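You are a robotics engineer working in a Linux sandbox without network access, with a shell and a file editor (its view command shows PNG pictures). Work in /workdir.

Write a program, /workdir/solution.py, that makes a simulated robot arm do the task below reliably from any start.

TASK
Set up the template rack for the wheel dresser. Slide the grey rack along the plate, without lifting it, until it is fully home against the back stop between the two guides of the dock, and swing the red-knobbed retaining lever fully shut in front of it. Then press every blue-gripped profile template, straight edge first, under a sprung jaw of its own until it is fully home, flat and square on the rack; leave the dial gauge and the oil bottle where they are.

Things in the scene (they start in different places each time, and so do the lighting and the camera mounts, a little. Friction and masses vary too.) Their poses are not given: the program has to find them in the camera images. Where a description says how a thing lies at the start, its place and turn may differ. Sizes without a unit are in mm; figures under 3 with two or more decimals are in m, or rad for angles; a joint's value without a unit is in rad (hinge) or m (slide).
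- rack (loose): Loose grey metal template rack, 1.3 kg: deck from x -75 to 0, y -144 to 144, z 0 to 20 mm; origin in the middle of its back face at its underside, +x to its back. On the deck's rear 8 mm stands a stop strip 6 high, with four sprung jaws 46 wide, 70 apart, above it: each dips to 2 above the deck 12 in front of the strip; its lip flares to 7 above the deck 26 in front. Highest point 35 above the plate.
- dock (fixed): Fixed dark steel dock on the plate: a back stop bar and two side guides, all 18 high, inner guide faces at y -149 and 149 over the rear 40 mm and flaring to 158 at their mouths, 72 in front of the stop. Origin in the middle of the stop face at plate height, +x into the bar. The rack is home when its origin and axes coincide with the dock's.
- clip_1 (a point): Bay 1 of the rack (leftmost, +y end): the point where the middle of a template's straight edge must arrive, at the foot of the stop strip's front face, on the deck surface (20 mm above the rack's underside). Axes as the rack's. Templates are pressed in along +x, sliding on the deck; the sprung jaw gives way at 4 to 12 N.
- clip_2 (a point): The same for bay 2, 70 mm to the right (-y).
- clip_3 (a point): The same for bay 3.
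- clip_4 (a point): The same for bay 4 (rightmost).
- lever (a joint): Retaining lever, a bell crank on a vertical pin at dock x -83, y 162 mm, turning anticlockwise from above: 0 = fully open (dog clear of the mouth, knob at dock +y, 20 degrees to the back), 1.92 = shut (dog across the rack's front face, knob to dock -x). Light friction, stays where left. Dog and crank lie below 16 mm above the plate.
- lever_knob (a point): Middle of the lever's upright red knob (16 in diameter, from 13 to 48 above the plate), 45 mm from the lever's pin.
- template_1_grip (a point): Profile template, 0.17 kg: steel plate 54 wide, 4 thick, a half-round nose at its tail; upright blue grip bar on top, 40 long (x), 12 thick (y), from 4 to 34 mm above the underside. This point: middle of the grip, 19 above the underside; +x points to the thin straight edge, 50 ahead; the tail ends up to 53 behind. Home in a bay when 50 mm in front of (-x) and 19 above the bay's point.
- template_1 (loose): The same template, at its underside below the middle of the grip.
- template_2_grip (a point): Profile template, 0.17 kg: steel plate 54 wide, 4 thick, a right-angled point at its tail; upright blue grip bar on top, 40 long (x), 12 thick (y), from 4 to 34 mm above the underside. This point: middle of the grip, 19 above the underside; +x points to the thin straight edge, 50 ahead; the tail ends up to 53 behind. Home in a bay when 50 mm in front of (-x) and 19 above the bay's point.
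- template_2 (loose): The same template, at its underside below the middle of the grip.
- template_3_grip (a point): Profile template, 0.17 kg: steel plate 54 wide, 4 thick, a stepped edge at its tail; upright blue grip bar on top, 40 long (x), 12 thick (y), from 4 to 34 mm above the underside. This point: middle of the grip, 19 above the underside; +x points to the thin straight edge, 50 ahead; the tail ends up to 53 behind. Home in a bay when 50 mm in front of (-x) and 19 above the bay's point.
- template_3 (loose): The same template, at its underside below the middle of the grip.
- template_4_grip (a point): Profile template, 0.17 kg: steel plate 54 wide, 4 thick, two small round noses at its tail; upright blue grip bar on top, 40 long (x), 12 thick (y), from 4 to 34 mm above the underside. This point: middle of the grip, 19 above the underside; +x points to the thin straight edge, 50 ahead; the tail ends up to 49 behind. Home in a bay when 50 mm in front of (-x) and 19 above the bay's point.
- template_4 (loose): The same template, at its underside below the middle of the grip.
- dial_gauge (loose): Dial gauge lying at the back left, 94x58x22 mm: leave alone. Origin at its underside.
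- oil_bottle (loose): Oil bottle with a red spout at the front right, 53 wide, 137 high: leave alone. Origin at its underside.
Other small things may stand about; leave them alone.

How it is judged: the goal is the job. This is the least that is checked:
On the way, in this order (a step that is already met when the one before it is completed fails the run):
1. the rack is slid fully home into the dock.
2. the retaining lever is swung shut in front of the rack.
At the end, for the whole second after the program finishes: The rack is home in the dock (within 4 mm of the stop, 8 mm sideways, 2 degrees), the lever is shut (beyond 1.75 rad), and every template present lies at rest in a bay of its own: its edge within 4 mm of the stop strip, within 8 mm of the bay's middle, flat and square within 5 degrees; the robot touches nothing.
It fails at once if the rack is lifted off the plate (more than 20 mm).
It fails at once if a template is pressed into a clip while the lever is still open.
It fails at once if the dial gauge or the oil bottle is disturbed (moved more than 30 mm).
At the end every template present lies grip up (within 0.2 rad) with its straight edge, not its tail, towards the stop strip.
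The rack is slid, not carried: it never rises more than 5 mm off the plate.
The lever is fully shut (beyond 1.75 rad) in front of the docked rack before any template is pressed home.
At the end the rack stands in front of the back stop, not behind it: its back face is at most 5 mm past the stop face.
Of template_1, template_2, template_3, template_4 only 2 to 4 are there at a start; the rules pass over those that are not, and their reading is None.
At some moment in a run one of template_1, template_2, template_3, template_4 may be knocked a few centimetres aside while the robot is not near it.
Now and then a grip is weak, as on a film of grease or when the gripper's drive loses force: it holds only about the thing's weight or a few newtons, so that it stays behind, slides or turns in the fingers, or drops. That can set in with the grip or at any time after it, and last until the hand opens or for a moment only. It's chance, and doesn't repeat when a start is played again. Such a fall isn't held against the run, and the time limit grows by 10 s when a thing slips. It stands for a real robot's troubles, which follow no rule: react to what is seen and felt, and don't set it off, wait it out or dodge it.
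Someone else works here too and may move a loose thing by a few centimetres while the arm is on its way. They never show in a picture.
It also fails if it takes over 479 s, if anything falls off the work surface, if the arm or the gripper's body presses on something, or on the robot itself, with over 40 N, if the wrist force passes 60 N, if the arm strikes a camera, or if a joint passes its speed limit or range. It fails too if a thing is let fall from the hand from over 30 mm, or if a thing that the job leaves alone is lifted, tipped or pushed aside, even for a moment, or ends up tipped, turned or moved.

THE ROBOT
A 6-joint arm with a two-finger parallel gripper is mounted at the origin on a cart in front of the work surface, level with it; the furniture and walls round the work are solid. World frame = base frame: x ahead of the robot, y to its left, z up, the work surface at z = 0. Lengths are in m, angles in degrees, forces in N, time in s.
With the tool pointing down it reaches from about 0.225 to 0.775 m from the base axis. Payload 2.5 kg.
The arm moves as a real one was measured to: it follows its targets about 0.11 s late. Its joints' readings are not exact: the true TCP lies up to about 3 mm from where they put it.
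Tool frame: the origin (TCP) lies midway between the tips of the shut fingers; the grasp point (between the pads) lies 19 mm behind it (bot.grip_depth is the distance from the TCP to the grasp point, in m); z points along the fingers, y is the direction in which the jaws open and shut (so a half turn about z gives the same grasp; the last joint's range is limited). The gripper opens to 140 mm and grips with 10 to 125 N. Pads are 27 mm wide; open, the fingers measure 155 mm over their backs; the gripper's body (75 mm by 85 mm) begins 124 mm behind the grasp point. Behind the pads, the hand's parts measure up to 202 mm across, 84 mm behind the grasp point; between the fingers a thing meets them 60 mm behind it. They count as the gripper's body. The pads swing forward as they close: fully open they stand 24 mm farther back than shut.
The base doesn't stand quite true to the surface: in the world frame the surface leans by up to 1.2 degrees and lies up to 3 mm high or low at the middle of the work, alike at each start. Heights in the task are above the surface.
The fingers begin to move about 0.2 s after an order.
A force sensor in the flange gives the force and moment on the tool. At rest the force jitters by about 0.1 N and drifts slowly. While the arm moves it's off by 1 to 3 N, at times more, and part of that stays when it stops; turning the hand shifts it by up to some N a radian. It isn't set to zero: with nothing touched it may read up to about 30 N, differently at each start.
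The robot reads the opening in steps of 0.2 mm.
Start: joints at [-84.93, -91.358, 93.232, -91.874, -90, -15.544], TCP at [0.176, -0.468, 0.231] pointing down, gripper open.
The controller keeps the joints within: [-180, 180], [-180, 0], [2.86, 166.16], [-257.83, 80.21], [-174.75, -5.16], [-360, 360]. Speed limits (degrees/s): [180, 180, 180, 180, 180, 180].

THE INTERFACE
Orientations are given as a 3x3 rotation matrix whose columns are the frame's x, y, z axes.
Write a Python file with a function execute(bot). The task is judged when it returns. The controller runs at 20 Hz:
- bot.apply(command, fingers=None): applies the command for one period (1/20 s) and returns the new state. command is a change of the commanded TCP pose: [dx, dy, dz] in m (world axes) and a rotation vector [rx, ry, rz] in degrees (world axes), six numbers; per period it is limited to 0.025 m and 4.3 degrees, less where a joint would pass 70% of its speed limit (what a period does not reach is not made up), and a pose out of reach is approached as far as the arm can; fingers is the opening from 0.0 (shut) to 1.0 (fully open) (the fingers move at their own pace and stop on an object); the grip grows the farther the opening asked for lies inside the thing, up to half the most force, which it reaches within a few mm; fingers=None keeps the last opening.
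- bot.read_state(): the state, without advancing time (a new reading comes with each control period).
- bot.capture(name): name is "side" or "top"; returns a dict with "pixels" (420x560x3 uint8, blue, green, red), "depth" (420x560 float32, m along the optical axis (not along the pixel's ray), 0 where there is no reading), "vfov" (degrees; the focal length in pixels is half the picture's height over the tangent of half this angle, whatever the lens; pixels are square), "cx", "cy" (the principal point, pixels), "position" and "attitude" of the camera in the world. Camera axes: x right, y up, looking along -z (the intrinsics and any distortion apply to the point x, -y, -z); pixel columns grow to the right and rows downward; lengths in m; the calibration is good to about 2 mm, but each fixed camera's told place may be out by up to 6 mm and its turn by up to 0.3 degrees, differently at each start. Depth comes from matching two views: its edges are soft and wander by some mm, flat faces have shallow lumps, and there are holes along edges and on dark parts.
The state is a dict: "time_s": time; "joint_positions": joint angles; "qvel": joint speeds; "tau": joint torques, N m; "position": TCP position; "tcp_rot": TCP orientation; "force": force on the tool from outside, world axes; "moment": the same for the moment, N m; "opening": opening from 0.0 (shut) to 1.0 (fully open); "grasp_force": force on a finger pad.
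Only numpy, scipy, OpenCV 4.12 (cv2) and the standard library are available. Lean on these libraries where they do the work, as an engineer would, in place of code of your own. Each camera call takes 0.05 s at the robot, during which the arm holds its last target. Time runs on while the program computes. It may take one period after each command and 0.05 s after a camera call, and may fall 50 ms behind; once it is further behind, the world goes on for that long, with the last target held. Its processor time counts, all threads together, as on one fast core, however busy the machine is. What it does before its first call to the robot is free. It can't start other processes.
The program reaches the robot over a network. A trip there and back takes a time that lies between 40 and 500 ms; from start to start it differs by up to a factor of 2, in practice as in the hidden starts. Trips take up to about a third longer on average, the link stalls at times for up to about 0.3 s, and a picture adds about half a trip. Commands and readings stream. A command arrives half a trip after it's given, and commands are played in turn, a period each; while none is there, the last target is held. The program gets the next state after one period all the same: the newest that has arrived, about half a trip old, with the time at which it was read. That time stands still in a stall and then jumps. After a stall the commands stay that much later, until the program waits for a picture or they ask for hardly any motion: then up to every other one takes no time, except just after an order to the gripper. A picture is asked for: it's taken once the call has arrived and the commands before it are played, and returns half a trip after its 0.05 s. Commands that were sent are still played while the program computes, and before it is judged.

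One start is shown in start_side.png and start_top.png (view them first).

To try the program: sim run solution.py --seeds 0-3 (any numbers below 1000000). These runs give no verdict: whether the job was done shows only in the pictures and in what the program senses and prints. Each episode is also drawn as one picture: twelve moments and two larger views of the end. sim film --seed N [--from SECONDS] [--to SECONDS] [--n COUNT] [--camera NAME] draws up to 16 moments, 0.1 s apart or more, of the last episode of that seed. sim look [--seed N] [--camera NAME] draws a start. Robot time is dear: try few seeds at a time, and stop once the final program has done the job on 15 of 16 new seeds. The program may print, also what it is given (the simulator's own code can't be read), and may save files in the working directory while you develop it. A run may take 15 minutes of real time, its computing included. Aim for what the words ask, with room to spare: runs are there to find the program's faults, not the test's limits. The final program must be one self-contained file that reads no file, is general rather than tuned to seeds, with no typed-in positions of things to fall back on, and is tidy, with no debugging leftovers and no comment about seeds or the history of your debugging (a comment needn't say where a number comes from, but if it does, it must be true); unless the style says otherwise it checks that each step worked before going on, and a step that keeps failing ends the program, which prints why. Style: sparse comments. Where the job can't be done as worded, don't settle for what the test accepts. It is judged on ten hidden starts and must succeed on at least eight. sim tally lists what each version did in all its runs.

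View /workdir/start_side.png

View /workdir/start_top.png

```bash
cd /workdir; ls -la; sim --help; sim run --help; sim film --help; sim look --help; nproc; python3 -V
```

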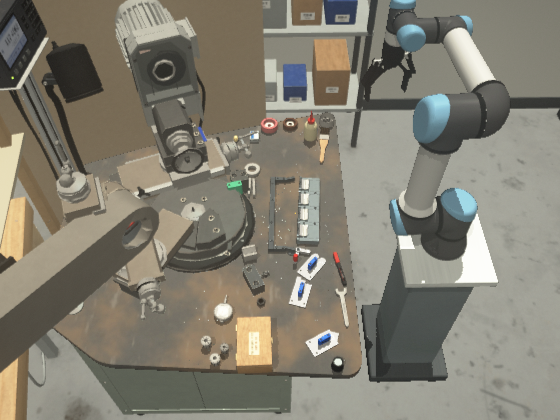

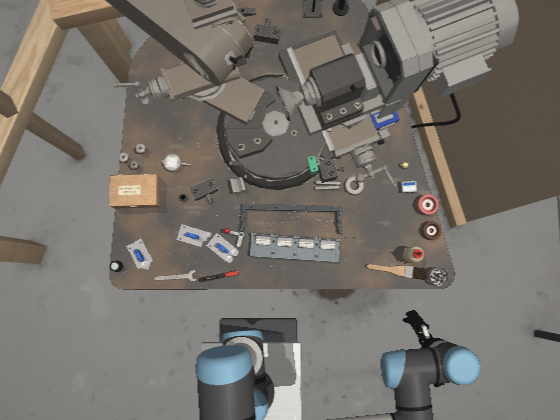

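```text
total 612
drwxr-xr-x  3 agent agent   4096 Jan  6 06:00 .
drwxr-xr-x 23 root  root    4096 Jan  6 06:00 ..
drwxr-xr-x  2 agent agent   4096 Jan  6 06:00 pics
-rw-r--r--  1 agent agent 318186 Jan  1  1970 start_side.png
-rw-r--r--  1 agent agent 291938 Jan  1  1970 start_top.png
usage: sim [-h] {run,look,film,tally} ...

positional arguments:
  {run,look,film,tally}

options:
  -h, --help            show this help message and exit
usage: sim run [-h] [--seeds SEEDS] [--film] program

positional arguments:
  program

options:
  -h, --help     show this help message and exit
  --seeds SEEDS
  --film
usage: sim film [-h] [--seed SEED] [--from START] [--to STOP] [--n N]
                [--camera CAMERA]

options:
  -h, --help       show this help message and exit
  --seed SEED
  --from START
  --to STOP
  --n N
  --camera CAMERA
usage: sim look [-h] [--seed SEED] [--camera CAMERA]

options:
  -h, --help       show this help message and exit
  --seed SEED
  --camera CAMERA
4
Python 3.13.15
```

```bash
cd /workdir; mkdir -p data; cat > cap.py <<'E'
import pickle, time, numpy as np, os
def execute(bot):
    s=bot.read_state(); print(s)
    out={'top':[], 'side':[]}
    for i in range(4):
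        for n in out:
            out[n].append(bot.capture(n)); print(bot.read_state()['time_s'],end=' ')
    for n in out: print({k:v for k,v in out[n][0].items() if k not in('pixels','depth')})
    k=int(abs(out['top'][0]['position'][0])*1e7)%100000
    print(k, bot.grip_depth)
    pickle.dump(out,open(f'data/c{k}.pkl','wb'))
E
time sim run cap.py --seeds 0-7; ls data pics; python3 -c "import matplotlib"
```

```text
seed 0: ran (6.57 s)
  peaks (forces smoothed over 0.04 s; joint_speed as a share of its limit): {'wrist_N': 0.03, 'joint_speed': 0.0}
  printed:
    {'time_s': 0.0, 'joint_positions': array([-84.93022152, -91.35812043,  93.23237997, -91.87378245,
           -90.00021046, -15.5454909 ]), 'qvel': array([ 0.01232649, -0.02256311, -0.03374964, -0.05110614, -0.05264073,
            0.00791558]), 'tau': array([ 3.18972000e-01, -2.29117786e+01, -2.36679771e+01, -2.65869341e+00,
            6.46071234e-03,  1.58315796e-02]), 'position': array([ 0.17604308, -0.46798843,  0.23119296]), 'tcp_rot': array([[ 3.52091097e-01, -9.35965736e-01, -4.39466462e-06],
           [-9.35965736e-01, -3.52091097e-01,  7.96962182e-06],
           [-9.00661524e-06,  1.30722262e-06, -1.00000000e+00]]), 'force': array([  5.10052412,   9.27740401, -15.50610979]), 'moment': array([ 0.30467798, -0.02424266,  0.08636524]), 'grasp_force': 0.0, 'opening': 0.9995571428571428}
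    0.475 1.1917 1.7833 2.4667 3.0583 3.7667 4.4667 5.0083 {'vfov': 43.104914589747054, 'cx': 279.87800474145644, 'cy': 210.50481896243647, 'position': array([ 0.38144851, -0.05494354,  1.73049998]), 'attitude': array([[ 0.00267837,  0.99270105, -0.12057135],
           [-0.99992568,  0.00409265,  0.01148375],
           [ 0.01189339,  0.12053163,  0.99263824]])}
    {'vfov': 43.09698876714856, 'cx': 278.36377074245775, 'cy': 213.28927728681862, 'position': array([0.54863507, 1.06734371, 1.4774932 ]), 'attitude': array([[-0.99995411,  0.00556035, -0.007801  ],
           [-0.00924885, -0.7725435 ,  0.63489448],
           [-0.00249637,  0.6349375 ,  0.77255947]])}
    14485 0.0188
seed 1: ran (8.47 s)
  peaks (forces smoothed over 0.04 s; joint_speed as a share of its limit): {'wrist_N': 0.03, 'joint_speed': 0.0}
  printed:
    {'time_s': 0.0, 'joint_positions': array([-84.92953397, -91.35812043,  93.23169242, -91.87378245,
           -90.00021046, -15.5441158 ]), 'qvel': array([-0.02118555,  0.00106055, -0.0266021 , -0.03295394,  0.04061283,
            0.05020008]), 'tau': array([  0.32757834, -22.9638211 , -23.64833441,  -2.65279953,
             0.0503167 ,   0.03691476]), 'position': array([ 0.17604907, -0.46799058,  0.23119886]), 'tcp_rot': array([[ 3.52079865e-01, -9.35969961e-01, -3.33418992e-06],
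           [-9.35969961e-01, -3.52079865e-01, -3.98347198e-06],
           [ 2.55450898e-06,  4.52320189e-06, -1.00000000e+00]]), 'force': array([ 1.23629277, -9.21931057, -4.00857503]), 'moment': array([0.02539009, 0.00184737, 0.01342033]), 'grasp_force': 0.0, 'opening': 0.9995571428571428}
    0.5917 1.5583 2.45 3.4083 4.2083 5.05 6.0333 6.9167 {'vfov': 43.104914589747054, 'cx': 279.87800474145644, 'cy': 210.50481896243647, 'position': array([ 0.38120437, -0.06567969,  1.72612754]), 'attitude': array([[-0.01918282,  0.99465519, -0.10145482],
           [-0.99973558, -0.01779532,  0.01456346],
           [ 0.0126802 ,  0.10170736,  0.99473354]])}
    {'vfov': 43.09698876714856, 'cx': 278.36377074245775, 'cy': 213.28927728681862, 'position': array([0.56632379, 1.07257335, 1.50056206]), 'attitude': array([[-9.99991872e-01, -3.23135152e-03,  2.41145644e-03],
           [ 4.02840388e-03, -7.75581315e-01,  6.31234818e-01],
           [-1.69461037e-04,  6.31239402e-01,  7.75588028e-01]])}
    12043 0.0188
seed 2: ran (8.46 s)
  peaks (forces smoothed over 0.04 s; joint_speed as a share of its limit): {'wrist_N': 0.03, 'joint_speed': 0.0}
  printed:
    {'time_s': 0.0, 'joint_positions': array([-84.92884642, -91.35812043,  93.23237997, -91.87378245,
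           -90.00021046, -15.5441158 ]), 'qvel': array([-0.02722883, -0.02919617,  0.04559784, -0.01345213,  0.01713116,
           -0.02771816]), 'tau': array([ 3.19114573e-01, -2.29988046e+01, -2.36695280e+01, -2.65948459e+00,
            1.00618776e-02, -2.86315034e-02]), 'position': array([ 0.17605431, -0.4679842 ,  0.23119296]), 'tcp_rot': array([[ 3.52091097e-01, -9.35965736e-01, -4.39485589e-06],
           [-9.35965736e-01, -3.52091097e-01,  7.96951634e-06],
           [-9.00658386e-06,  1.30743878e-06, -1.00000000e+00]]), 'force': array([ -0.38605387,  -3.20490441, -13.40669277]), 'moment': array([ 0.0771663 , -0.20130488,  0.04678401]), 'grasp_force': 0.0, 'opening': 0.9995571428571428}
    0.6 1.4833 2.35 3.4083 4.1333 5.025 5.975 6.9 {'vfov': 43.104914589747054, 'cx': 279.87800474145644, 'cy': 210.50481896243647, 'position': array([ 0.3676094 , -0.07290651,  1.75513524]), 'attitude': array([[-0.02925971,  0.99254424, -0.11832073],
           [-0.99956318, -0.02856105,  0.00759653],
           [ 0.00416053,  0.11849132,  0.99294637]])}
    {'vfov': 43.09698876714856, 'cx': 278.36377074245775, 'cy': 213.28927728681862, 'position': array([0.57138033, 1.0674703 , 1.49567807]), 'attitude': array([[-0.99991857, -0.00398051, -0.01212482],
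           [-0.00443337, -0.78258205,  0.62253167],
           [-0.01196666,  0.62253473,  0.78250067]])}
    76094 0.0188
seed 3: ran (7.64 s)
  peaks (forces smoothed over 0.04 s; joint_speed as a share of its limit): {'wrist_N': 0.03, 'joint_speed': 0.0}
  printed:
    {'time_s': 0.0, 'joint_positions': array([-84.92953397, -91.35812043,  93.23169242, -91.87378245,
           -89.99952291, -15.5441158 ]), 'qvel': array([-0.03520964,  0.01673099,  0.02008409, -0.00380544, -0.02180645,
           -0.01633778]), 'tau': array([ 2.85897604e-01, -2.30575805e+01, -2.36784691e+01, -2.61495931e+00,
            2.87899006e-02, -5.73476839e-03]), 'position': array([ 0.17605318, -0.46799021,  0.23119886]), 'tcp_rot': array([[ 3.52079865e-01, -9.35969961e-01,  8.61885114e-06],
           [-9.35969961e-01, -3.52079865e-01, -2.92290165e-06],
           [ 5.77027209e-06, -7.03789095e-06, -1.00000000e+00]]), 'force': array([4.49296391, 0.2386376 , 0.92098463]), 'moment': array([-0.00929599, -0.05780612,  0.04061869]), 'grasp_force': 0.0, 'opening': 0.9995571428571428}
    0.5667 1.3167 2.075 2.8917 3.65 4.425 5.175 6.025 {'vfov': 43.104914589747054, 'cx': 279.87800474145644, 'cy': 210.50481896243647, 'position': array([ 0.38283618, -0.07338527,  1.7499867 ]), 'attitude': array([[-0.01243102,  0.99416639, -0.10713846],
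           [-0.99989319, -0.01153551,  0.00897414],
           [ 0.0076859 ,  0.10723857,  0.99420361]])}
    {'vfov': 43.09698876714856, 'cx': 278.36377074245775, 'cy': 213.28927728681862, 'position': array([0.54831805, 1.06498026, 1.49250607]), 'attitude': array([[-0.99837586,  0.05461151, -0.01622418],
           [-0.05281528, -0.7804661 ,  0.62296325],
           [ 0.02135854,  0.62280836,  0.78208283]])}
    28361 0.0188
seed 4: ran (8.35 s)
  peaks (forces smoothed over 0.04 s; joint_speed as a share of its limit): {'wrist_N': 0.03, 'joint_speed': 0.0}
  printed:
    {'time_s': 0.0, 'joint_positions': array([-84.92953397, -91.35812043,  93.23169242, -91.8730949 ,
           -90.00021046, -15.5441158 ]), 'qvel': array([-0.01720338,  0.00399338,  0.00099651, -0.05256856, -0.03460016,
            0.01944316]), 'tau': array([ 3.12193249e-01, -2.30295977e+01, -2.36786468e+01, -2.64374610e+00,
           -2.54309945e-02, -2.17611745e-02]), 'position': array([ 0.17604871, -0.46798647,  0.23119766]), 'tcp_rot': array([[ 3.52079865e-01, -9.35969961e-01, -4.39476025e-06],
           [-9.35969961e-01, -3.52079865e-01,  7.96956908e-06],
           [-9.00658386e-06,  1.30743878e-06, -1.00000000e+00]]), 'force': array([-11.47309637,  -1.19310543,  -3.33621114]), 'moment': array([-0.05723768,  0.3158641 ,  0.0937626 ]), 'grasp_force': 0.0, 'opening': 0.9995571428571428}
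    0.575 1.3583 2.2667 3.1 3.9667 4.925 5.9417 6.7333 {'vfov': 43.104914589747054, 'cx': 279.87800474145644, 'cy': 210.50481896243647, 'position': array([ 0.38337881, -0.06750793,  1.72273387]), 'attitude': array([[-0.0327321 ,  0.99203448, -0.12163967],
           [-0.9993761 , -0.0308704 ,  0.01715871],
           [ 0.01326697,  0.12212542,  0.992426  ]])}
    {'vfov': 43.09698876714856, 'cx': 278.36377074245775, 'cy': 213.28927728681862, 'position': array([0.55534359, 1.07384973, 1.50116156]), 'attitude': array([[-0.99832838,  0.05562972, -0.01567723],
           [-0.05292598, -0.77093777,  0.63470765],
           [ 0.02322244,  0.63447639,  0.77259331]])}
    33788 0.0188
seed 5: ran (7.52 s)
  peaks (forces smoothed over 0.04 s; joint_speed as a share of its limit): {'wrist_N': 0.03, 'joint_speed': 0.0}
  printed:
    {'time_s': 0.0, 'joint_positions': array([-84.92953397, -91.35812043,  93.23169242, -91.87447   ,
           -90.00021046, -15.54480335]), 'qvel': array([ 0.0012614 ,  0.04366264, -0.0088455 , -0.0741903 ,  0.00270282,
            0.00715363]), 'tau': array([ 3.16118897e-01, -2.31023363e+01, -2.37183982e+01, -2.62545387e+00,
           -3.60828687e-02,  1.84335454e-02]), 'position': array([ 0.17604943, -0.46799469,  0.23120006]), 'tcp_rot': array([[ 3.52091097e-01, -9.35965736e-01, -2.27361959e-06],
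           [-9.35965736e-01, -3.52091097e-01, -1.59365130e-05],
           [ 1.41155089e-05,  7.73913439e-06, -1.00000000e+00]]), 'force': array([  1.90424363, -10.83249738,  -2.19717323]), 'moment': array([-0.74494534, -0.06802736, -0.31712381]), 'grasp_force': 0.0, 'opening': 0.9995571428571428}
    0.5667 1.35 2.1 2.875 3.6167 4.3917 5.225 5.9667 {'vfov': 43.104914589747054, 'cx': 279.87800474145644, 'cy': 210.50481896243647, 'position': array([ 0.35793623, -0.06701406,  1.75285593]), 'attitude': array([[-0.01974485,  0.99177229, -0.12648268],
           [-0.99974403, -0.01818734,  0.01345717],
           [ 0.01104607,  0.12671601,  0.99187753]])}
    {'vfov': 43.09698876714856, 'cx': 278.36377074245775, 'cy': 213.28927728681862, 'position': array([0.5772148 , 1.06223436, 1.48649768]), 'attitude': array([[-0.99978451, -0.02033335,  0.00418083],
           [ 0.01854683, -0.78448876,  0.61986563],
           [-0.00932413,  0.6198096 ,  0.78469683]])}
    79362 0.0188
seed 6: ran (5.79 s)
  peaks (forces smoothed over 0.04 s; joint_speed as a share of its limit): {'wrist_N': 0.03, 'joint_speed': 0.0}
  printed:
    {'time_s': 0.0, 'joint_positions': array([-84.93022152, -91.35812043,  93.23169242, -91.87378245,
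           -90.00089801, -15.5441158 ]), 'qvel': array([-0.03810486,  0.03429958,  0.01835079, -0.05639495, -0.02775829,
            0.02305856]), 'tau': array([ 2.99852217e-01, -2.30337866e+01, -2.36721539e+01, -2.60655408e+00,
            4.80441108e-02,  1.77032066e-02]), 'position': array([ 0.17603934, -0.46799305,  0.23119886]), 'tcp_rot': array([[ 3.52068633e-01, -9.35974186e-01, -1.52872915e-05],
           [-9.35974186e-01, -3.52068633e-01, -5.04385886e-06],
           [-6.61254135e-07,  1.60842947e-05, -1.00000000e+00]]), 'force': array([-4.62568531, 12.51278567,  1.34942963]), 'moment': array([ 0.38543138,  0.1774913 , -0.36917037]), 'grasp_force': 0.0, 'opening': 0.9995571428571428}
    0.35 0.95 1.5583 2.075 2.6417 3.2 3.7833 4.2917 {'vfov': 43.104914589747054, 'cx': 279.87800474145644, 'cy': 210.50481896243647, 'position': array([ 0.36572078, -0.08572766,  1.75391087]), 'attitude': array([[ 0.0237881 ,  0.99298575, -0.11581631],
           [-0.99966909,  0.02476128,  0.00697109],
           [ 0.00978995,  0.11561215,  0.99324619]])}
    {'vfov': 43.09698876714856, 'cx': 278.36377074245775, 'cy': 213.28927728681862, 'position': array([0.55159442, 1.06253258, 1.50175017]), 'attitude': array([[-0.99975648,  0.01897824, -0.01126077],
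           [-0.02188619, -0.78743502,  0.616009  ],
           [ 0.00282364,  0.61610544,  0.78765863]])}
    57207 0.0188
seed 7: ran (6.54 s)
  peaks (forces smoothed over 0.04 s; joint_speed as a share of its limit): {'wrist_N': 0.03, 'joint_speed': 0.0}
  printed:
    {'time_s': 0.0, 'joint_positions': array([-84.92953397, -91.35812043,  93.23169242, -91.87447   ,
           -90.00021046, -15.54480335]), 'qvel': array([-0.03123156, -0.00565158,  0.01734117, -0.02657271,  0.0279506 ,
           -0.02009685]), 'tau': array([ 3.11162724e-01, -2.29890407e+01, -2.37043217e+01, -2.56870524e+00,
           -2.03481316e-02, -5.52360918e-02]), 'position': array([ 0.17604943, -0.46799469,  0.23120006]), 'tcp_rot': array([[ 3.52091097e-01, -9.35965736e-01, -2.27361959e-06],
           [-9.35965736e-01, -3.52091097e-01, -1.59365130e-05],
           [ 1.41155089e-05,  7.73913439e-06, -1.00000000e+00]]), 'force': array([ 2.66265033, -8.7566292 ,  0.90709127]), 'moment': array([-0.20113988, -0.07368443, -0.09025383]), 'grasp_force': 0.0, 'opening': 0.9995571428571428}
    0.5583 1.1917 1.8583 2.4333 3.1417 3.725 4.4 5.0417 {'vfov': 43.104914589747054, 'cx': 279.87800474145644, 'cy': 210.50481896243647, 'position': array([ 0.38250903, -0.05678831,  1.72275101]), 'attitude': array([[-0.01556319,  0.99399123, -0.10834767],
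           [-0.99944416, -0.01226979,  0.03099723],
           [ 0.02948157,  0.10876986,  0.99362969]])}
    {'vfov': 43.09698876714856, 'cx': 278.36377074245775, 'cy': 213.28927728681862, 'position': array([0.55040879, 1.04826979, 1.47193827]), 'attitude': array([[-0.99896033,  0.04403326, -0.0118037 ],
           [-0.04162423, -0.77540288,  0.63009349],
           [ 0.01859245,  0.62992972,  0.77642957]])}
    25090 0.0188
8 run
data:
c12043.pkl
c14485.pkl
c25090.pkl
c28361.pkl
c33788.pkl
c57207.pkl
c76094.pkl
c79362.pkl

pics:

real	0m55.899s
user	0m0.047s
sys	0m0.032s
Traceback (most recent call last):
  File "<string>", line 1, in <module>
    import matplotlib
ModuleNotFoundError: No module named 'matplotlib'
```

```bash
cd /workdir; i=0; for k in 14485 12043 76094 28361 33788 79362 57207 25090; do mv data/c$k.pkl data/s$i.pkl; i=$((i+1)); done
cat > v.py <<'E'
import pickle,numpy as np,cv2
def load(i): return pickle.load(open(f'data/s{i}.pkl','rb'))
def proj(c,P):
    f=210/np.tan(np.radians(c['vfov']/2)); q=(P-c['position'])@c['attitude']
    return np.stack([c['cx']+f*q[...,0]/-q[...,2], c['cy']-f*q[...,1]/-q[...,2]],-1)
def cloud(c,d=None):
    d=c['depth'] if d is None else d
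    f=210/np.tan(np.radians(c['vfov']/2)); v,u=np.mgrid[:420,:560]
    return np.stack([(u-c['cx'])/f*d,-(v-c['cy'])/f*d,-d],-1)@c['attitude'].T+c['position']
def ortho(c,img,z,x0=.25,x1=.65,y0=-.3,y1=.5,r=.0007,interp=cv2.INTER_CUBIC):
    X,Y=np.meshgrid(np.arange(x1,x0,-r),np.arange(y1,y0,-r),indexing='ij')
    uv=proj(c,np.stack([X,Y,X*0+z],-1)).astype('f4')
    return cv2.remap(img,uv[...,0],uv[...,1],interp)
E
python3 -c "
from v import *
d=load(0)
cv2.imwrite('a.png',np.vstack([ortho(d[n][0],d[n][0]['pixels'],.01) for n in d]))
cv2.imwrite('b.png',np.vstack([np.hstack([ortho(load(i)['top'][0],load(i)['top'][0]['pixels'],.01,y0=-.5,y1=.55,r=.0012) for i in (j,j+1)]) for j in (0,2,4,6)]))
o=[]
for n in d:
  c=d[n][0];z=cloud(c)[...,2];im=cv2.applyColorMap(np.clip((z+.015)/.06*255,0,255).astype('u1'),cv2.COLORMAP_TURBO);im[c['depth']==0]=0
  o.append(ortho(c,im,.01,interp=0))
  print(np.std([k['pixels'].astype(float) for k in d[n]],0).mean(), np.median(np.std([k['depth'] for k in d[n]],0)[200:290,150:400]))
cv2.imwrite('c.png',np.vstack(o))
"; ls pics
```

View /workdir/a.png

View /workdir/b.png

View /workdir/c.png

```text
0.4181409100669382 0.0034649693
0.5713661517114289 0.004274597
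```

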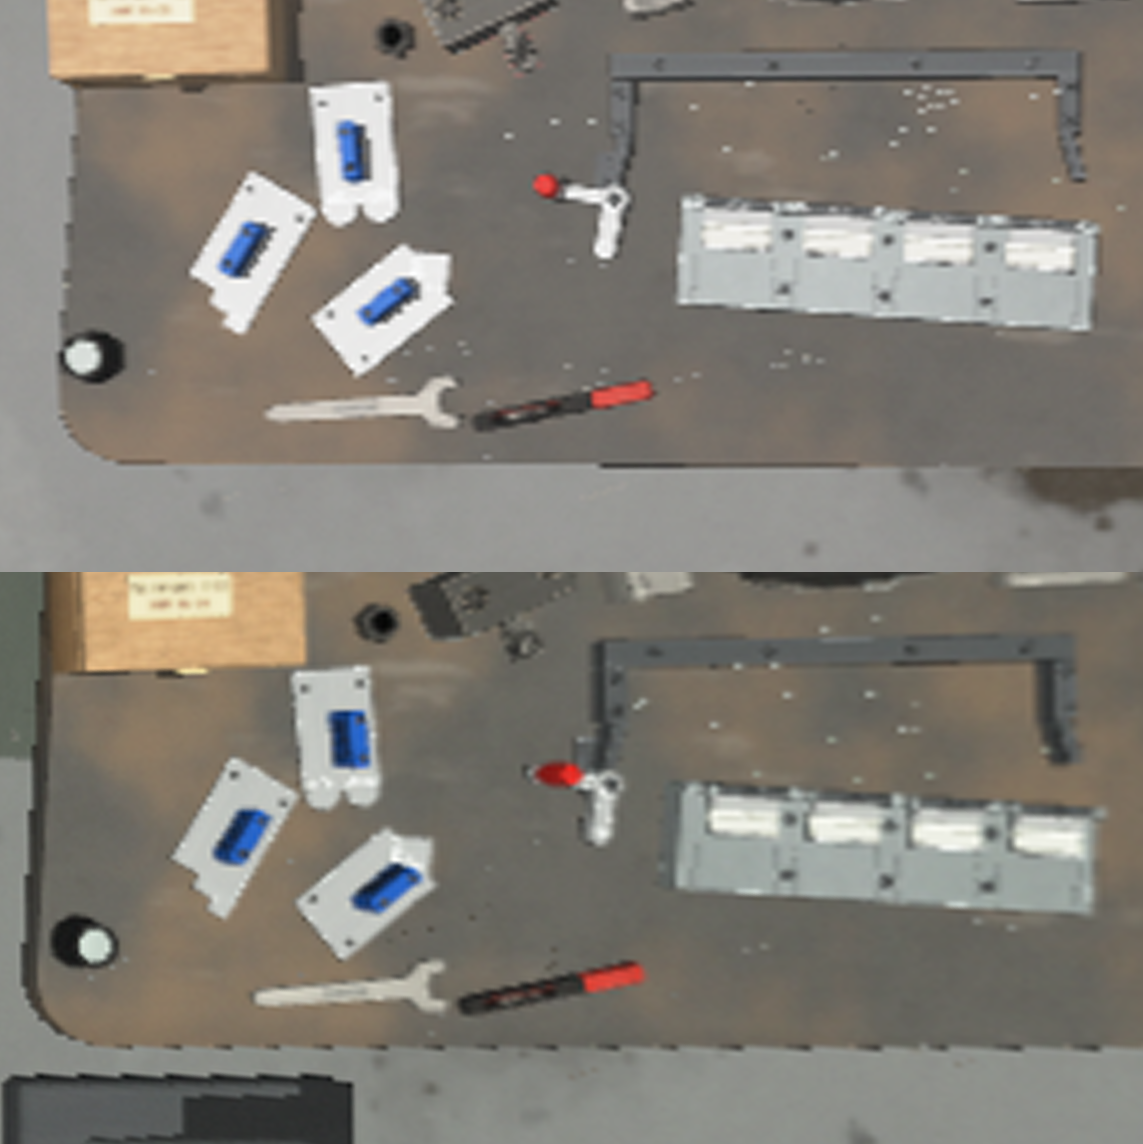

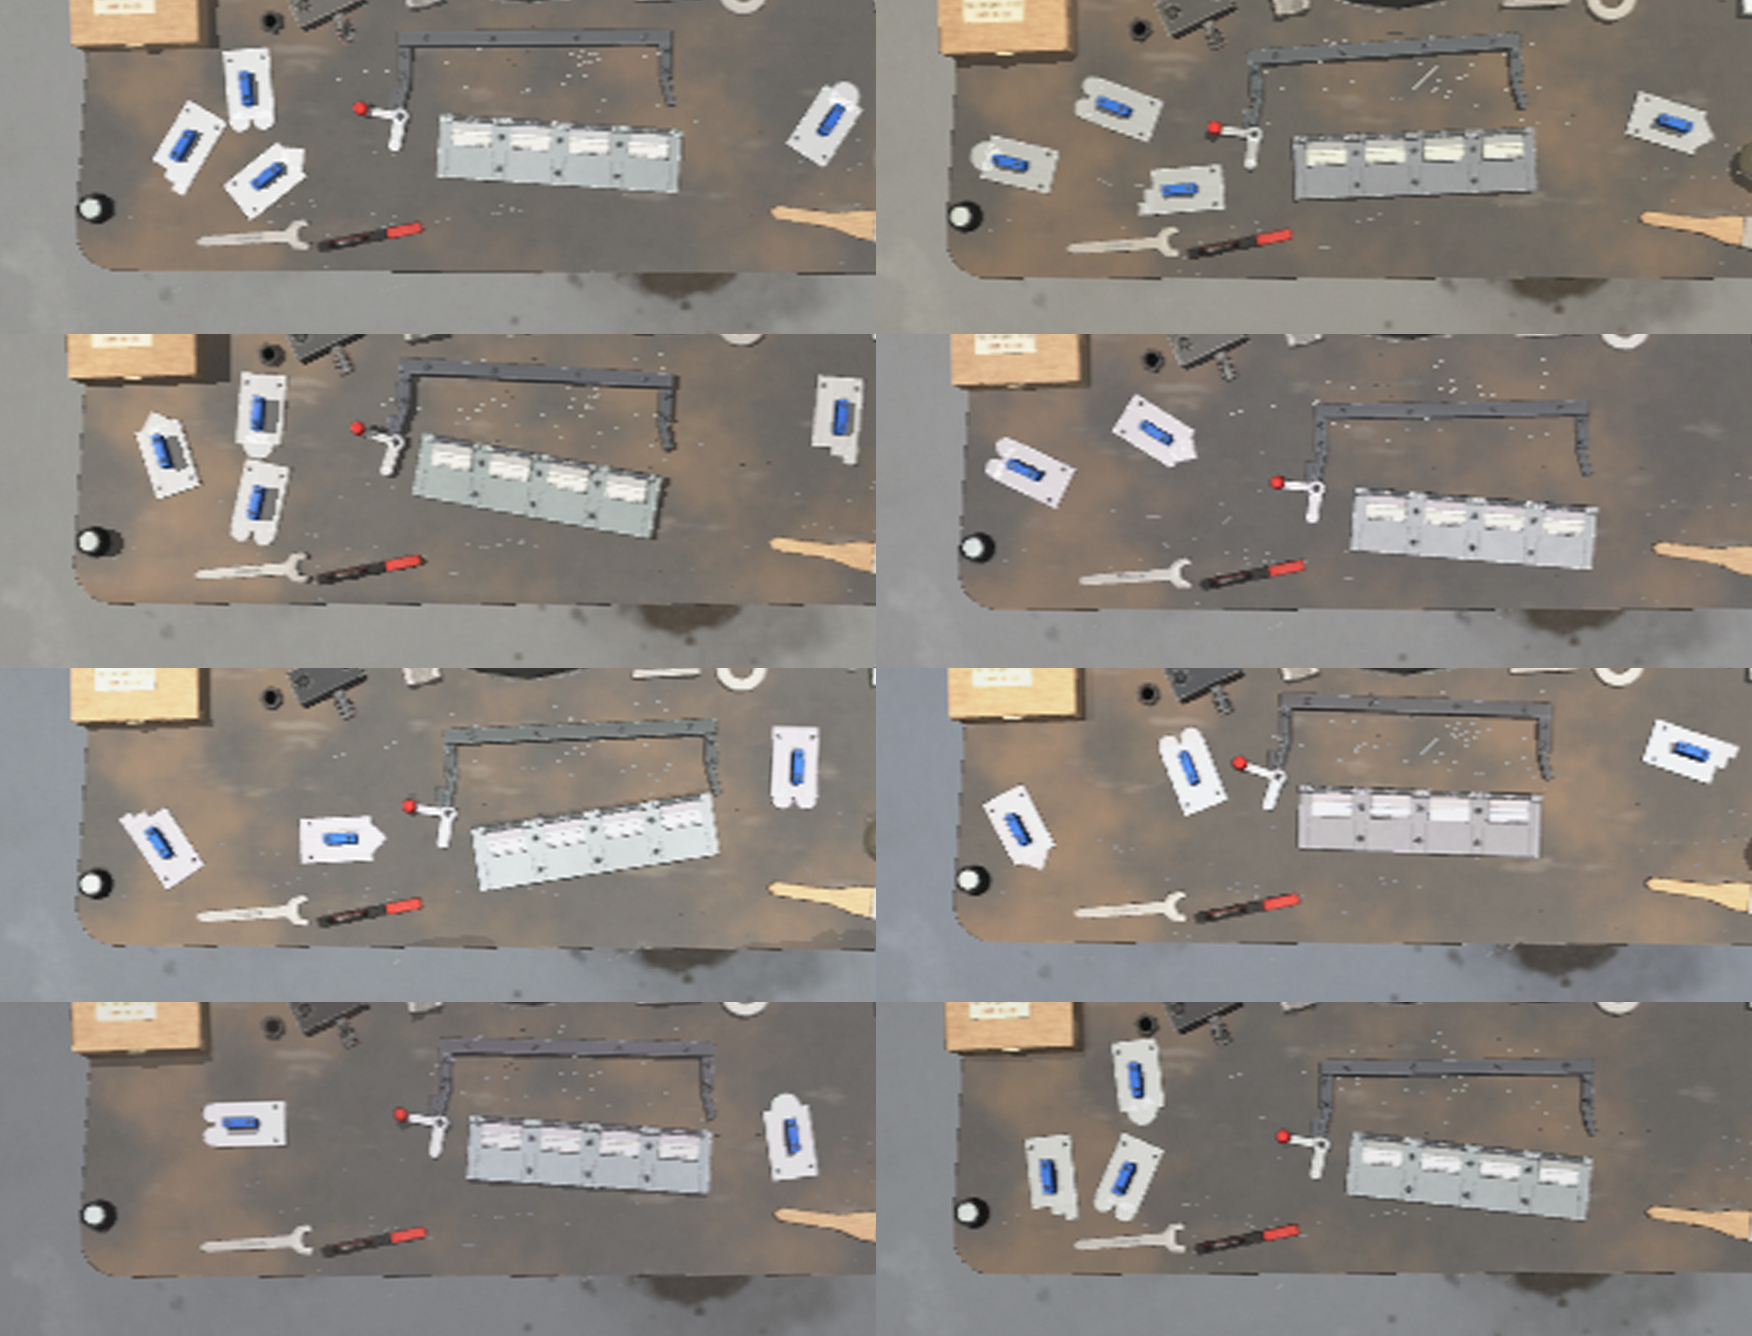

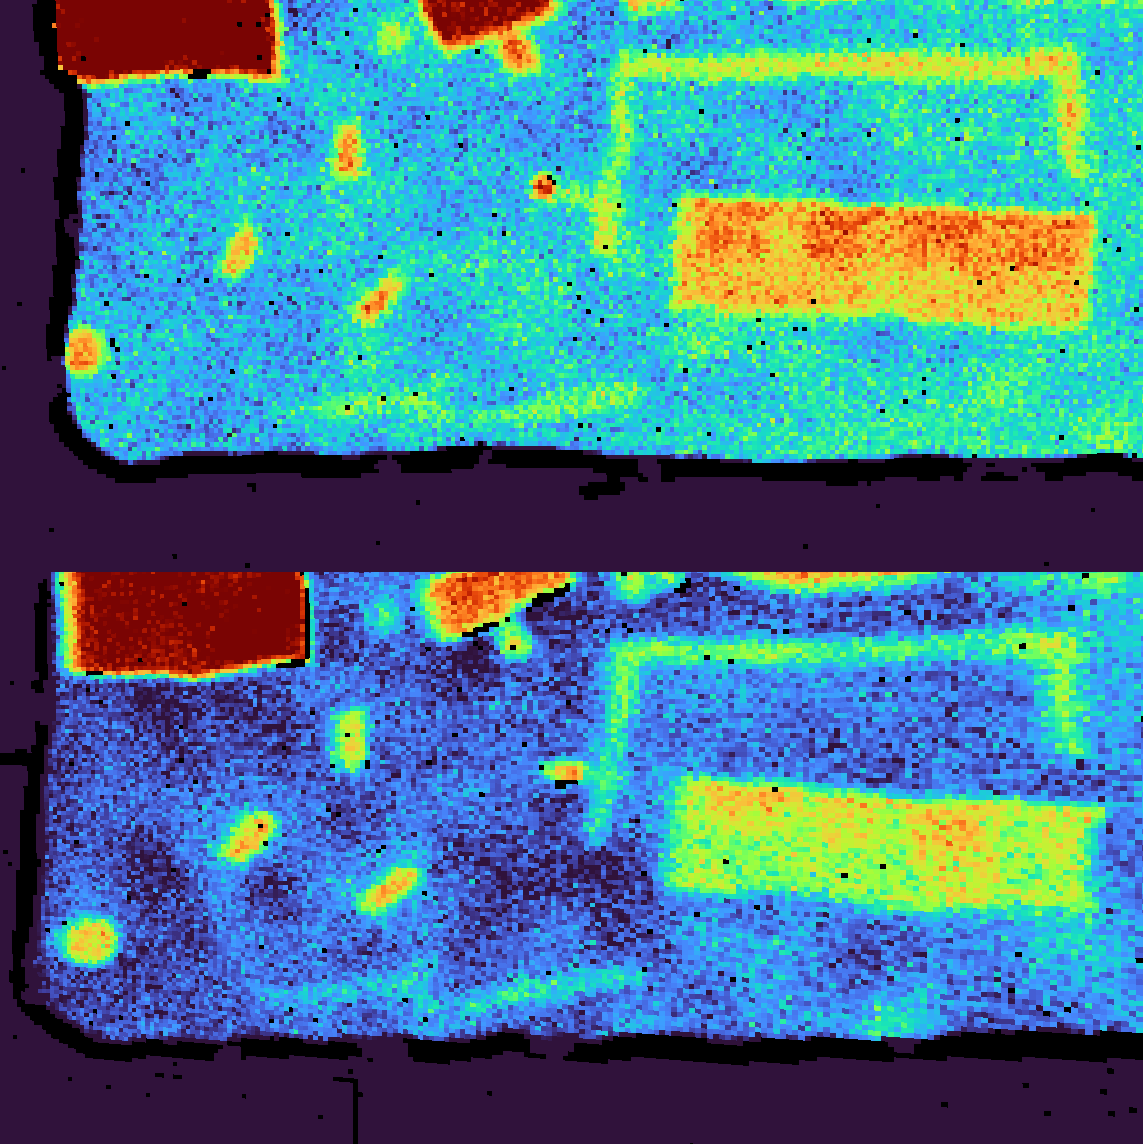

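```bash
cd /workdir; cat > t1.py <<'E'
import pickle, numpy as np
from scipy.spatial.transform import Rotation as Ro
def down(yaw):
    c,s=np.cos(yaw),np.sin(yaw); return np.array([[c,s,0],[s,-c,0],[0,0,-1.]])
def execute(bot):
    s=bot.read_state(); S=dict(p=s['position'].copy(),R=s['tcp_rot'].copy(),s=s); log=[]; caps=[]
    def step(d=np.zeros(3),r=np.zeros(3),f=None):
        S['p']=S['p']+d; S['R']=Ro.from_rotvec(r).as_matrix()@S['R']
        S['s']=bot.apply(np.r_[d,np.degrees(r)],f); log.append((S['p'].copy(),S['s'])); return S['s']
    def wait(n,f=None):
        for i in range(n): step(f=f)
    def move(p,R,v=.2):
        d=np.array(p)-S['p']; r=Ro.from_matrix(R@S['R'].T).as_rotvec()
        n=int(max(np.linalg.norm(d)/v,np.linalg.norm(r)/.7,.5)*20)
        u=np.diff((1-np.cos(np.linspace(0,np.pi,n+1)))/2)
        for k in u: step(d*k,r*k)
        for i in range(4):
            wait(8); print(np.round((S['s']['position']-S['p'])*1e3,2),end=' ')
        print(np.round(S['s']['force'],1), np.degrees(Ro.from_matrix(S['s']['tcp_rot']@S['R'].T).as_rotvec()).round(2))
    def touch(d,mx,th=8):
        d=np.array(d,float); f0=S['s']['force']; p0=S['p'].copy()
        while (S['p']-p0)@d<mx:
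            s=step(d*.00007)
            if -(s['force']-f0)@d>th: break
        wait(20)
        for p,s in log[-50::2]: print('  ',round(s['time_s'],2),round(p@d*1e3,2),round(s['position']@d*1e3,2),np.round(s['force']-f0,1),round(s['opening']*140,1))
    wait(1,0.)
    move([.4,-.1,.2],down(0)); move([.55,-.1,.05],down(0))
    caps.append((S['s'],bot.capture('top'),bot.capture('side')))
    move([.55,-.1,.010],down(0)); touch([0,0,-1],.02,4)
    z=S['p'][2]+.008
    move([.55,-.1,z],down(0)); move([.56,-.1,z],down(0)); touch([1,0,0],.04,4)
    move([.55,-.1,z],down(0)); move([.55,.02,z],down(0)); touch([0,1,0],.04,4)
    move([.55,.0,z],down(0));move([.55,.0,.08],down(0))
    for p,a in (([.47,.32,.06],0),([.51,-.44,.06],.5)):
        move(p[:2]+[.08],down(a));move(p,down(a)); caps.append((S['s'],bot.capture('top'),bot.capture('side')));move(p[:2]+[.08],down(a))
    move([.4,-.3,.12],down(0));move([.22,-.25,.12],down(0));caps.append((S['s'],bot.capture('top'),bot.capture('side')))
    move([.27,0,.12],down(0));caps.append((S['s'],bot.capture('top'),bot.capture('side')))
    move([.24,0.2,.12],down(0));caps.append((S['s'],bot.capture('top'),bot.capture('side')))
    pickle.dump((log,caps),open('data/t1.pkl','wb'))
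E
time sim run t1.py --seeds 0 --film; ls pics
python3 -c "
from v import *
l,c=pickle.load(open('data/t1.pkl','rb'))
cv2.imwrite('a.png',np.vstack([np.hstack([k[j]['pixels'] for k in c[i:i+3]]) for i in (0,3) for j in (1,2)]))
print([k[0]['joint_positions'].round() for k in c])
"
```

View /workdir/a.png

```text
seed 0: ran (102.9 s)
  peaks (forces smoothed over 0.04 s; joint_speed as a share of its limit): {'wrist_N': 18.36, 'joint_speed': 0.39}; upsets: ['template_1 knocked at 46.3 s']
  printed:
    [-1.98 -3.25  0.28] [-0.  0. -0.] [ 0.01 -0.    0.01] [0.01 0.   0.  ] [ -5.4   4.3 -15.9] [-0. -0. -0.]
    [-15.86  -0.06  15.71] [-0.04  0.01 -0.02] [ 0.01  0.   -0.  ] [ 0.01 -0.01  0.01] [ -6.    4.8 -15.5] [-0. -0. -0.]
    [ 1.000e-02 -0.000e+00  1.099e+01] [-0.02 -0.    0.01] [ 0.01 -0.    0.01] [ 0.  0. -0.] [ -5.9   4.9 -15.6] [ 0.  0. -0.]
       12.81 -5.66 -6.4 [0.8 0.9 0. ] 0.0
       12.94 -5.52 -6.21 [0.5 0.1 0.1] 0.0
       13.02 -5.38 -6.12 [0.9 0.1 0.1] 0.0
       13.12 -5.24 -6.04 [0.7 0.  0.1] 0.0
       13.23 -5.1 -5.86 [0.6 0.1 0.1] 0.0
       13.33 -4.96 -5.69 [ 0.1 -0.2 -0.1] 0.0
       13.43 -4.82 -5.56 [-0.3  0.   0.3] 0.0
       13.52 -4.68 -5.43 [-0.   0.2  0.4] 0.0
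       13.62 -4.54 -5.28 [ 0.1 -0.   0.2] 0.0
       13.73 -4.4 -5.07 [ 0.4 -0.1  0.3] 0.0
       13.83 -4.26 -4.98 [-0.1 -0.2  0. ] 0.0
       13.93 -4.12 -4.89 [0.1 0.1 0.4] 0.0
       14.03 -3.98 -4.72 [-0.1  0.2  0.3] 0.0
       14.12 -3.84 -4.6 [-0.2 -0.3  1.7] -0.0
       14.21 -3.7 -4.56 [-1.4  0.4  3.9] -0.0
       14.3 -3.63 -4.55 [-1.9  0.7  5. ] -0.0
       14.4 -3.63 -4.51 [-2.8  0.8  7. ] -0.0
       14.53 -3.63 -4.47 [-4.1  1.3 10.8] -0.0
       14.64 -3.63 -4.45 [-5.7  1.4 12.5] -0.0
       14.74 -3.63 -4.44 [-6.3  1.9 14.1] -0.0
       14.81 -3.63 -4.43 [-6.8  2.3 16.1] -0.0
       14.91 -3.63 -4.42 [-7.5  2.4 16.7] -0.0
       14.97 -3.63 -4.42 [-7.5  2.2 16.9] -0.0
       15.07 -3.63 -4.42 [-7.5  2.4 16.5] -0.0
       15.23 -3.63 -4.42 [-7.3  1.7 16.7] -0.0
    [ 0.05 -0.02 -0.8 ] [-0. -0.  0.] [ 0.01 -0.01  0.01] [ 0.   -0.01  0.01] [ -6.2   4.7 -15.7] [-0.  0. -0.]
    [-4.52 -0.01  0.03] [ 0.   -0.01  0.  ] [ 0. -0.  0.] [0.01 0.   0.01] [ -5.6   3.8 -15.5] [ 0. -0. -0.]
       32.73 578.62 577.84 [-0.3  0.8  0.2] -0.0
       32.8 578.76 577.96 [-0.3  0.9  0.1] -0.0
       32.92 578.9 578.13 [-0.7  0.7  0.3] -0.0
       33.02 579.04 578.27 [-1.   1.   0.4] 0.0
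       33.18 579.18 578.5 [-0.5  1.3  0.8] -0.0
       33.28 579.32 578.64 [-0.6  1.   0.4] -0.0
       33.38 579.46 578.77 [-0.2  1.4  0.6] -0.0
       33.48 579.6 578.92 [-0.3  1.1  0.3] -0.0
       33.53 579.74 578.98 [-0.5  1.1  0.4] -0.0
       33.63 579.88 579.13 [-0.5  1.3  0. ] -0.0
       33.78 580.02 579.34 [-0.5  1.2 -0.2] -0.0
       33.88 580.16 579.48 [-0.6  0.9  0.3] -0.0
       33.98 580.3 579.58 [-1.   1.1  0.8] -0.0
       34.06 580.44 579.61 [-1.5  1.1  1.4] 0.0
       34.16 580.58 579.65 [-3.2  1.   2.6] 0.0
       34.27 580.65 579.7 [-4.2  1.4  3.5] 0.0
       34.38 580.65 579.75 [-5.7  1.3  4.7] 0.0
       34.39 580.65 579.74 [-6.   1.4  4.7] 0.0
       34.57 580.65 579.81 [-8.2  1.4  6.7] 0.0
       34.66 580.65 579.84 [-9.5  1.7  7.7] 0.0
       34.73 580.65 579.86 [-9.8  2.   7.9] 0.0
       34.83 580.65 579.86 [-9.9  1.8  8.4] 0.0
       34.93 580.65 579.86 [-9.9  2.1  8. ] 0.0
       35.06 580.65 579.86 [-10.    1.7   8.3] 0.0
       35.17 580.65 579.86 [-10.3   2.    7.9] 0.0
    [ 1.047e+01 -1.000e-02 -1.000e-02] [ 0.07 -0.01  0.04] [ 0.01 -0.01  0.01] [0.01 0.01 0.  ] [ -6.    5.2 -16. ] [ 0. -0.  0.]
    [  0.18 -13.85   0.04] [0.01 0.   0.  ] [ 0.01 -0.    0.  ] [0.   0.   0.01] [ -5.6   5.1 -15.7] [-0. -0. -0.]
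       60.38 49.19 48.49 [ 0.3 -0.1 -0.5] 0.0
       60.48 49.33 48.64 [ 0.2 -0.1 -0.4] 0.0
       60.49 49.47 48.64 [ 0.5  0.2 -0.5] -0.0
       60.59 49.61 48.79 [ 0.2 -0.5 -0.8] 0.0
       60.7 49.75 48.93 [ 0.4 -0.6 -0.2] 0.0
       60.8 49.89 49.08 [ 0.3 -0.8 -0.5] 0.0
       60.87 50.03 49.17 [ 0.7 -0.9 -0.4] 0.0
       60.97 50.17 49.32 [ 0.4 -0.7 -0.3] 0.0
       61.16 50.31 49.57 [ 0.4 -1.   0.1] -0.0
       61.26 50.45 49.66 [ 0.6 -0.9 -0.3] 0.0
       61.39 50.59 49.76 [ 0.5 -1.5  0.1] -0.0
       61.47 50.73 49.81 [ 0.5 -1.8 -0.1] -0.0
       61.57 50.87 49.86 [ 0.3 -2.2 -0.5] -0.0
       61.64 51.01 49.91 [ 0.3 -3.  -0.5] -0.0
       61.74 51.15 49.97 [ 0.5 -3.8 -0.6] -0.0
       61.88 51.22 50.04 [ 0.3 -4.5 -0.8] -0.0
       61.98 51.22 50.08 [ 0.5 -5.2 -0.7] -0.0
       62.08 51.22 50.14 [ 0.8 -5.9 -0.8] -0.0
       62.15 51.22 50.15 [ 0.4 -6.3 -0.7] -0.0
       62.25 51.22 50.19 [ 0.2 -6.9 -0.7] -0.0
       62.27 51.22 50.22 [ 0.4 -6.7 -0.7] -0.0
       62.48 51.22 50.24 [ 0.3 -7.2 -0.9] -0.0
       62.58 51.22 50.25 [ 0.1 -7.  -0.6] -0.0
       62.62 51.22 50.23 [ 0.1 -7.1 -0.5] -0.0
       62.72 51.22 50.24 [ 0.3 -7.2 -1. ] -0.0
    [ 0.06 17.8   0.03] [ 0. -0. -0.] [ 0.   -0.01  0.01] [0.01 0.   0.01] [ -5.5   5.4 -15.8] [ 0. -0. -0.]
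    [  0.39  -0.09 -10.85] [ 0.02 -0.    0.  ] [ 0.    0.   -0.01] [-0.    0.01 -0.  ] [ -5.    4.8 -16. ] [-0.  0. -0.]
    [  4.33 -17.02   0.02] [-0.  0.  0.] [-0.    0.01  0.01] [0. 0. 0.] [ -5.7   4.4 -15.7] [-0. -0. -0.]
    [-0.04 -0.02  3.88] [-0.    0.    0.01] [0.   0.   0.01] [ 0.01 -0.    0.  ] [ -6.    5.  -15.5] [-0. -0. -0.]
    [ 0.04  0.02 -5.5 ] [ 0.    0.   -0.01] [0.   0.   0.01] [ 0.01 -0.01  0.01] [ -5.8   4.7 -16.2] [-0. -0. -0.]
    [-0.7  13.12 -0.03] [-0.03  0.09 -0.04] [-0.01 -0.   -0.  ] [-0.    0.01 -0.01] [ -7.6   0.1 -15.2] [0. 0. 0.]
    [-0.02  0.01  5.06] [-0.   -0.   -0.01] [-0. -0.  0.] [ 0.  0. -0.] [ -7.3   0.2 -14.7] [ 0. -0. -0.]
    [ 0.04 -0.05 -3.87] [ 0.01  0.01 -0.  ] [0. 0. 0.] [0. 0. 0.] [ -7.3  -0.4 -16.2] [ 0. -0.  0.]
    [ 10.67 -13.48  -3.44] [ 0.02 -0.01  0.03] [ 0. -0.  0.] [ 0. -0.  0.] [ -5.3   5.4 -15.7] [-0. -0. -0.]
    [12.71 -3.75  0.22] [0.01 0.   0.01] [ 0.   -0.    0.01] [ 0.    0.01 -0.  ] [ -6.    5.1 -15.9] [ 0. -0. -0.]
    [ -2.76 -15.12   0.05] [ 0.  0. -0.] [ 0.   -0.    0.01] [-0.  0. -0.] [ -6.1   4.3 -16. ] [-0. -0. -0.]
    [  1.99 -12.13   0.06] [-0.    0.    0.01] [0.   0.01 0.  ] [-0.   -0.   -0.01] [ -5.3   4.4 -15.1] [-0. -0. -0.]
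seed 0 drawn, picture: /workdir/pics/film_9_0.png
1 run
film_9_0.png
[array([ -24.,  -77.,  105., -118.,  -90.,  -24.]), array([  21.,  -76.,  102., -116.,  -90.,   21.]), array([ -52.,  -63.,   84., -111.,  -90.,  -81.]), array([ -72., -115.,  127., -103.,  -90.,  -72.]), array([ -30., -127.,  133.,  -96.,  -90.,  -30.]), array([  14., -119.,  129., -101.,  -90.,   14.])]

real	2m40.362s
user	0m0.058s
sys	0m0.016s
```

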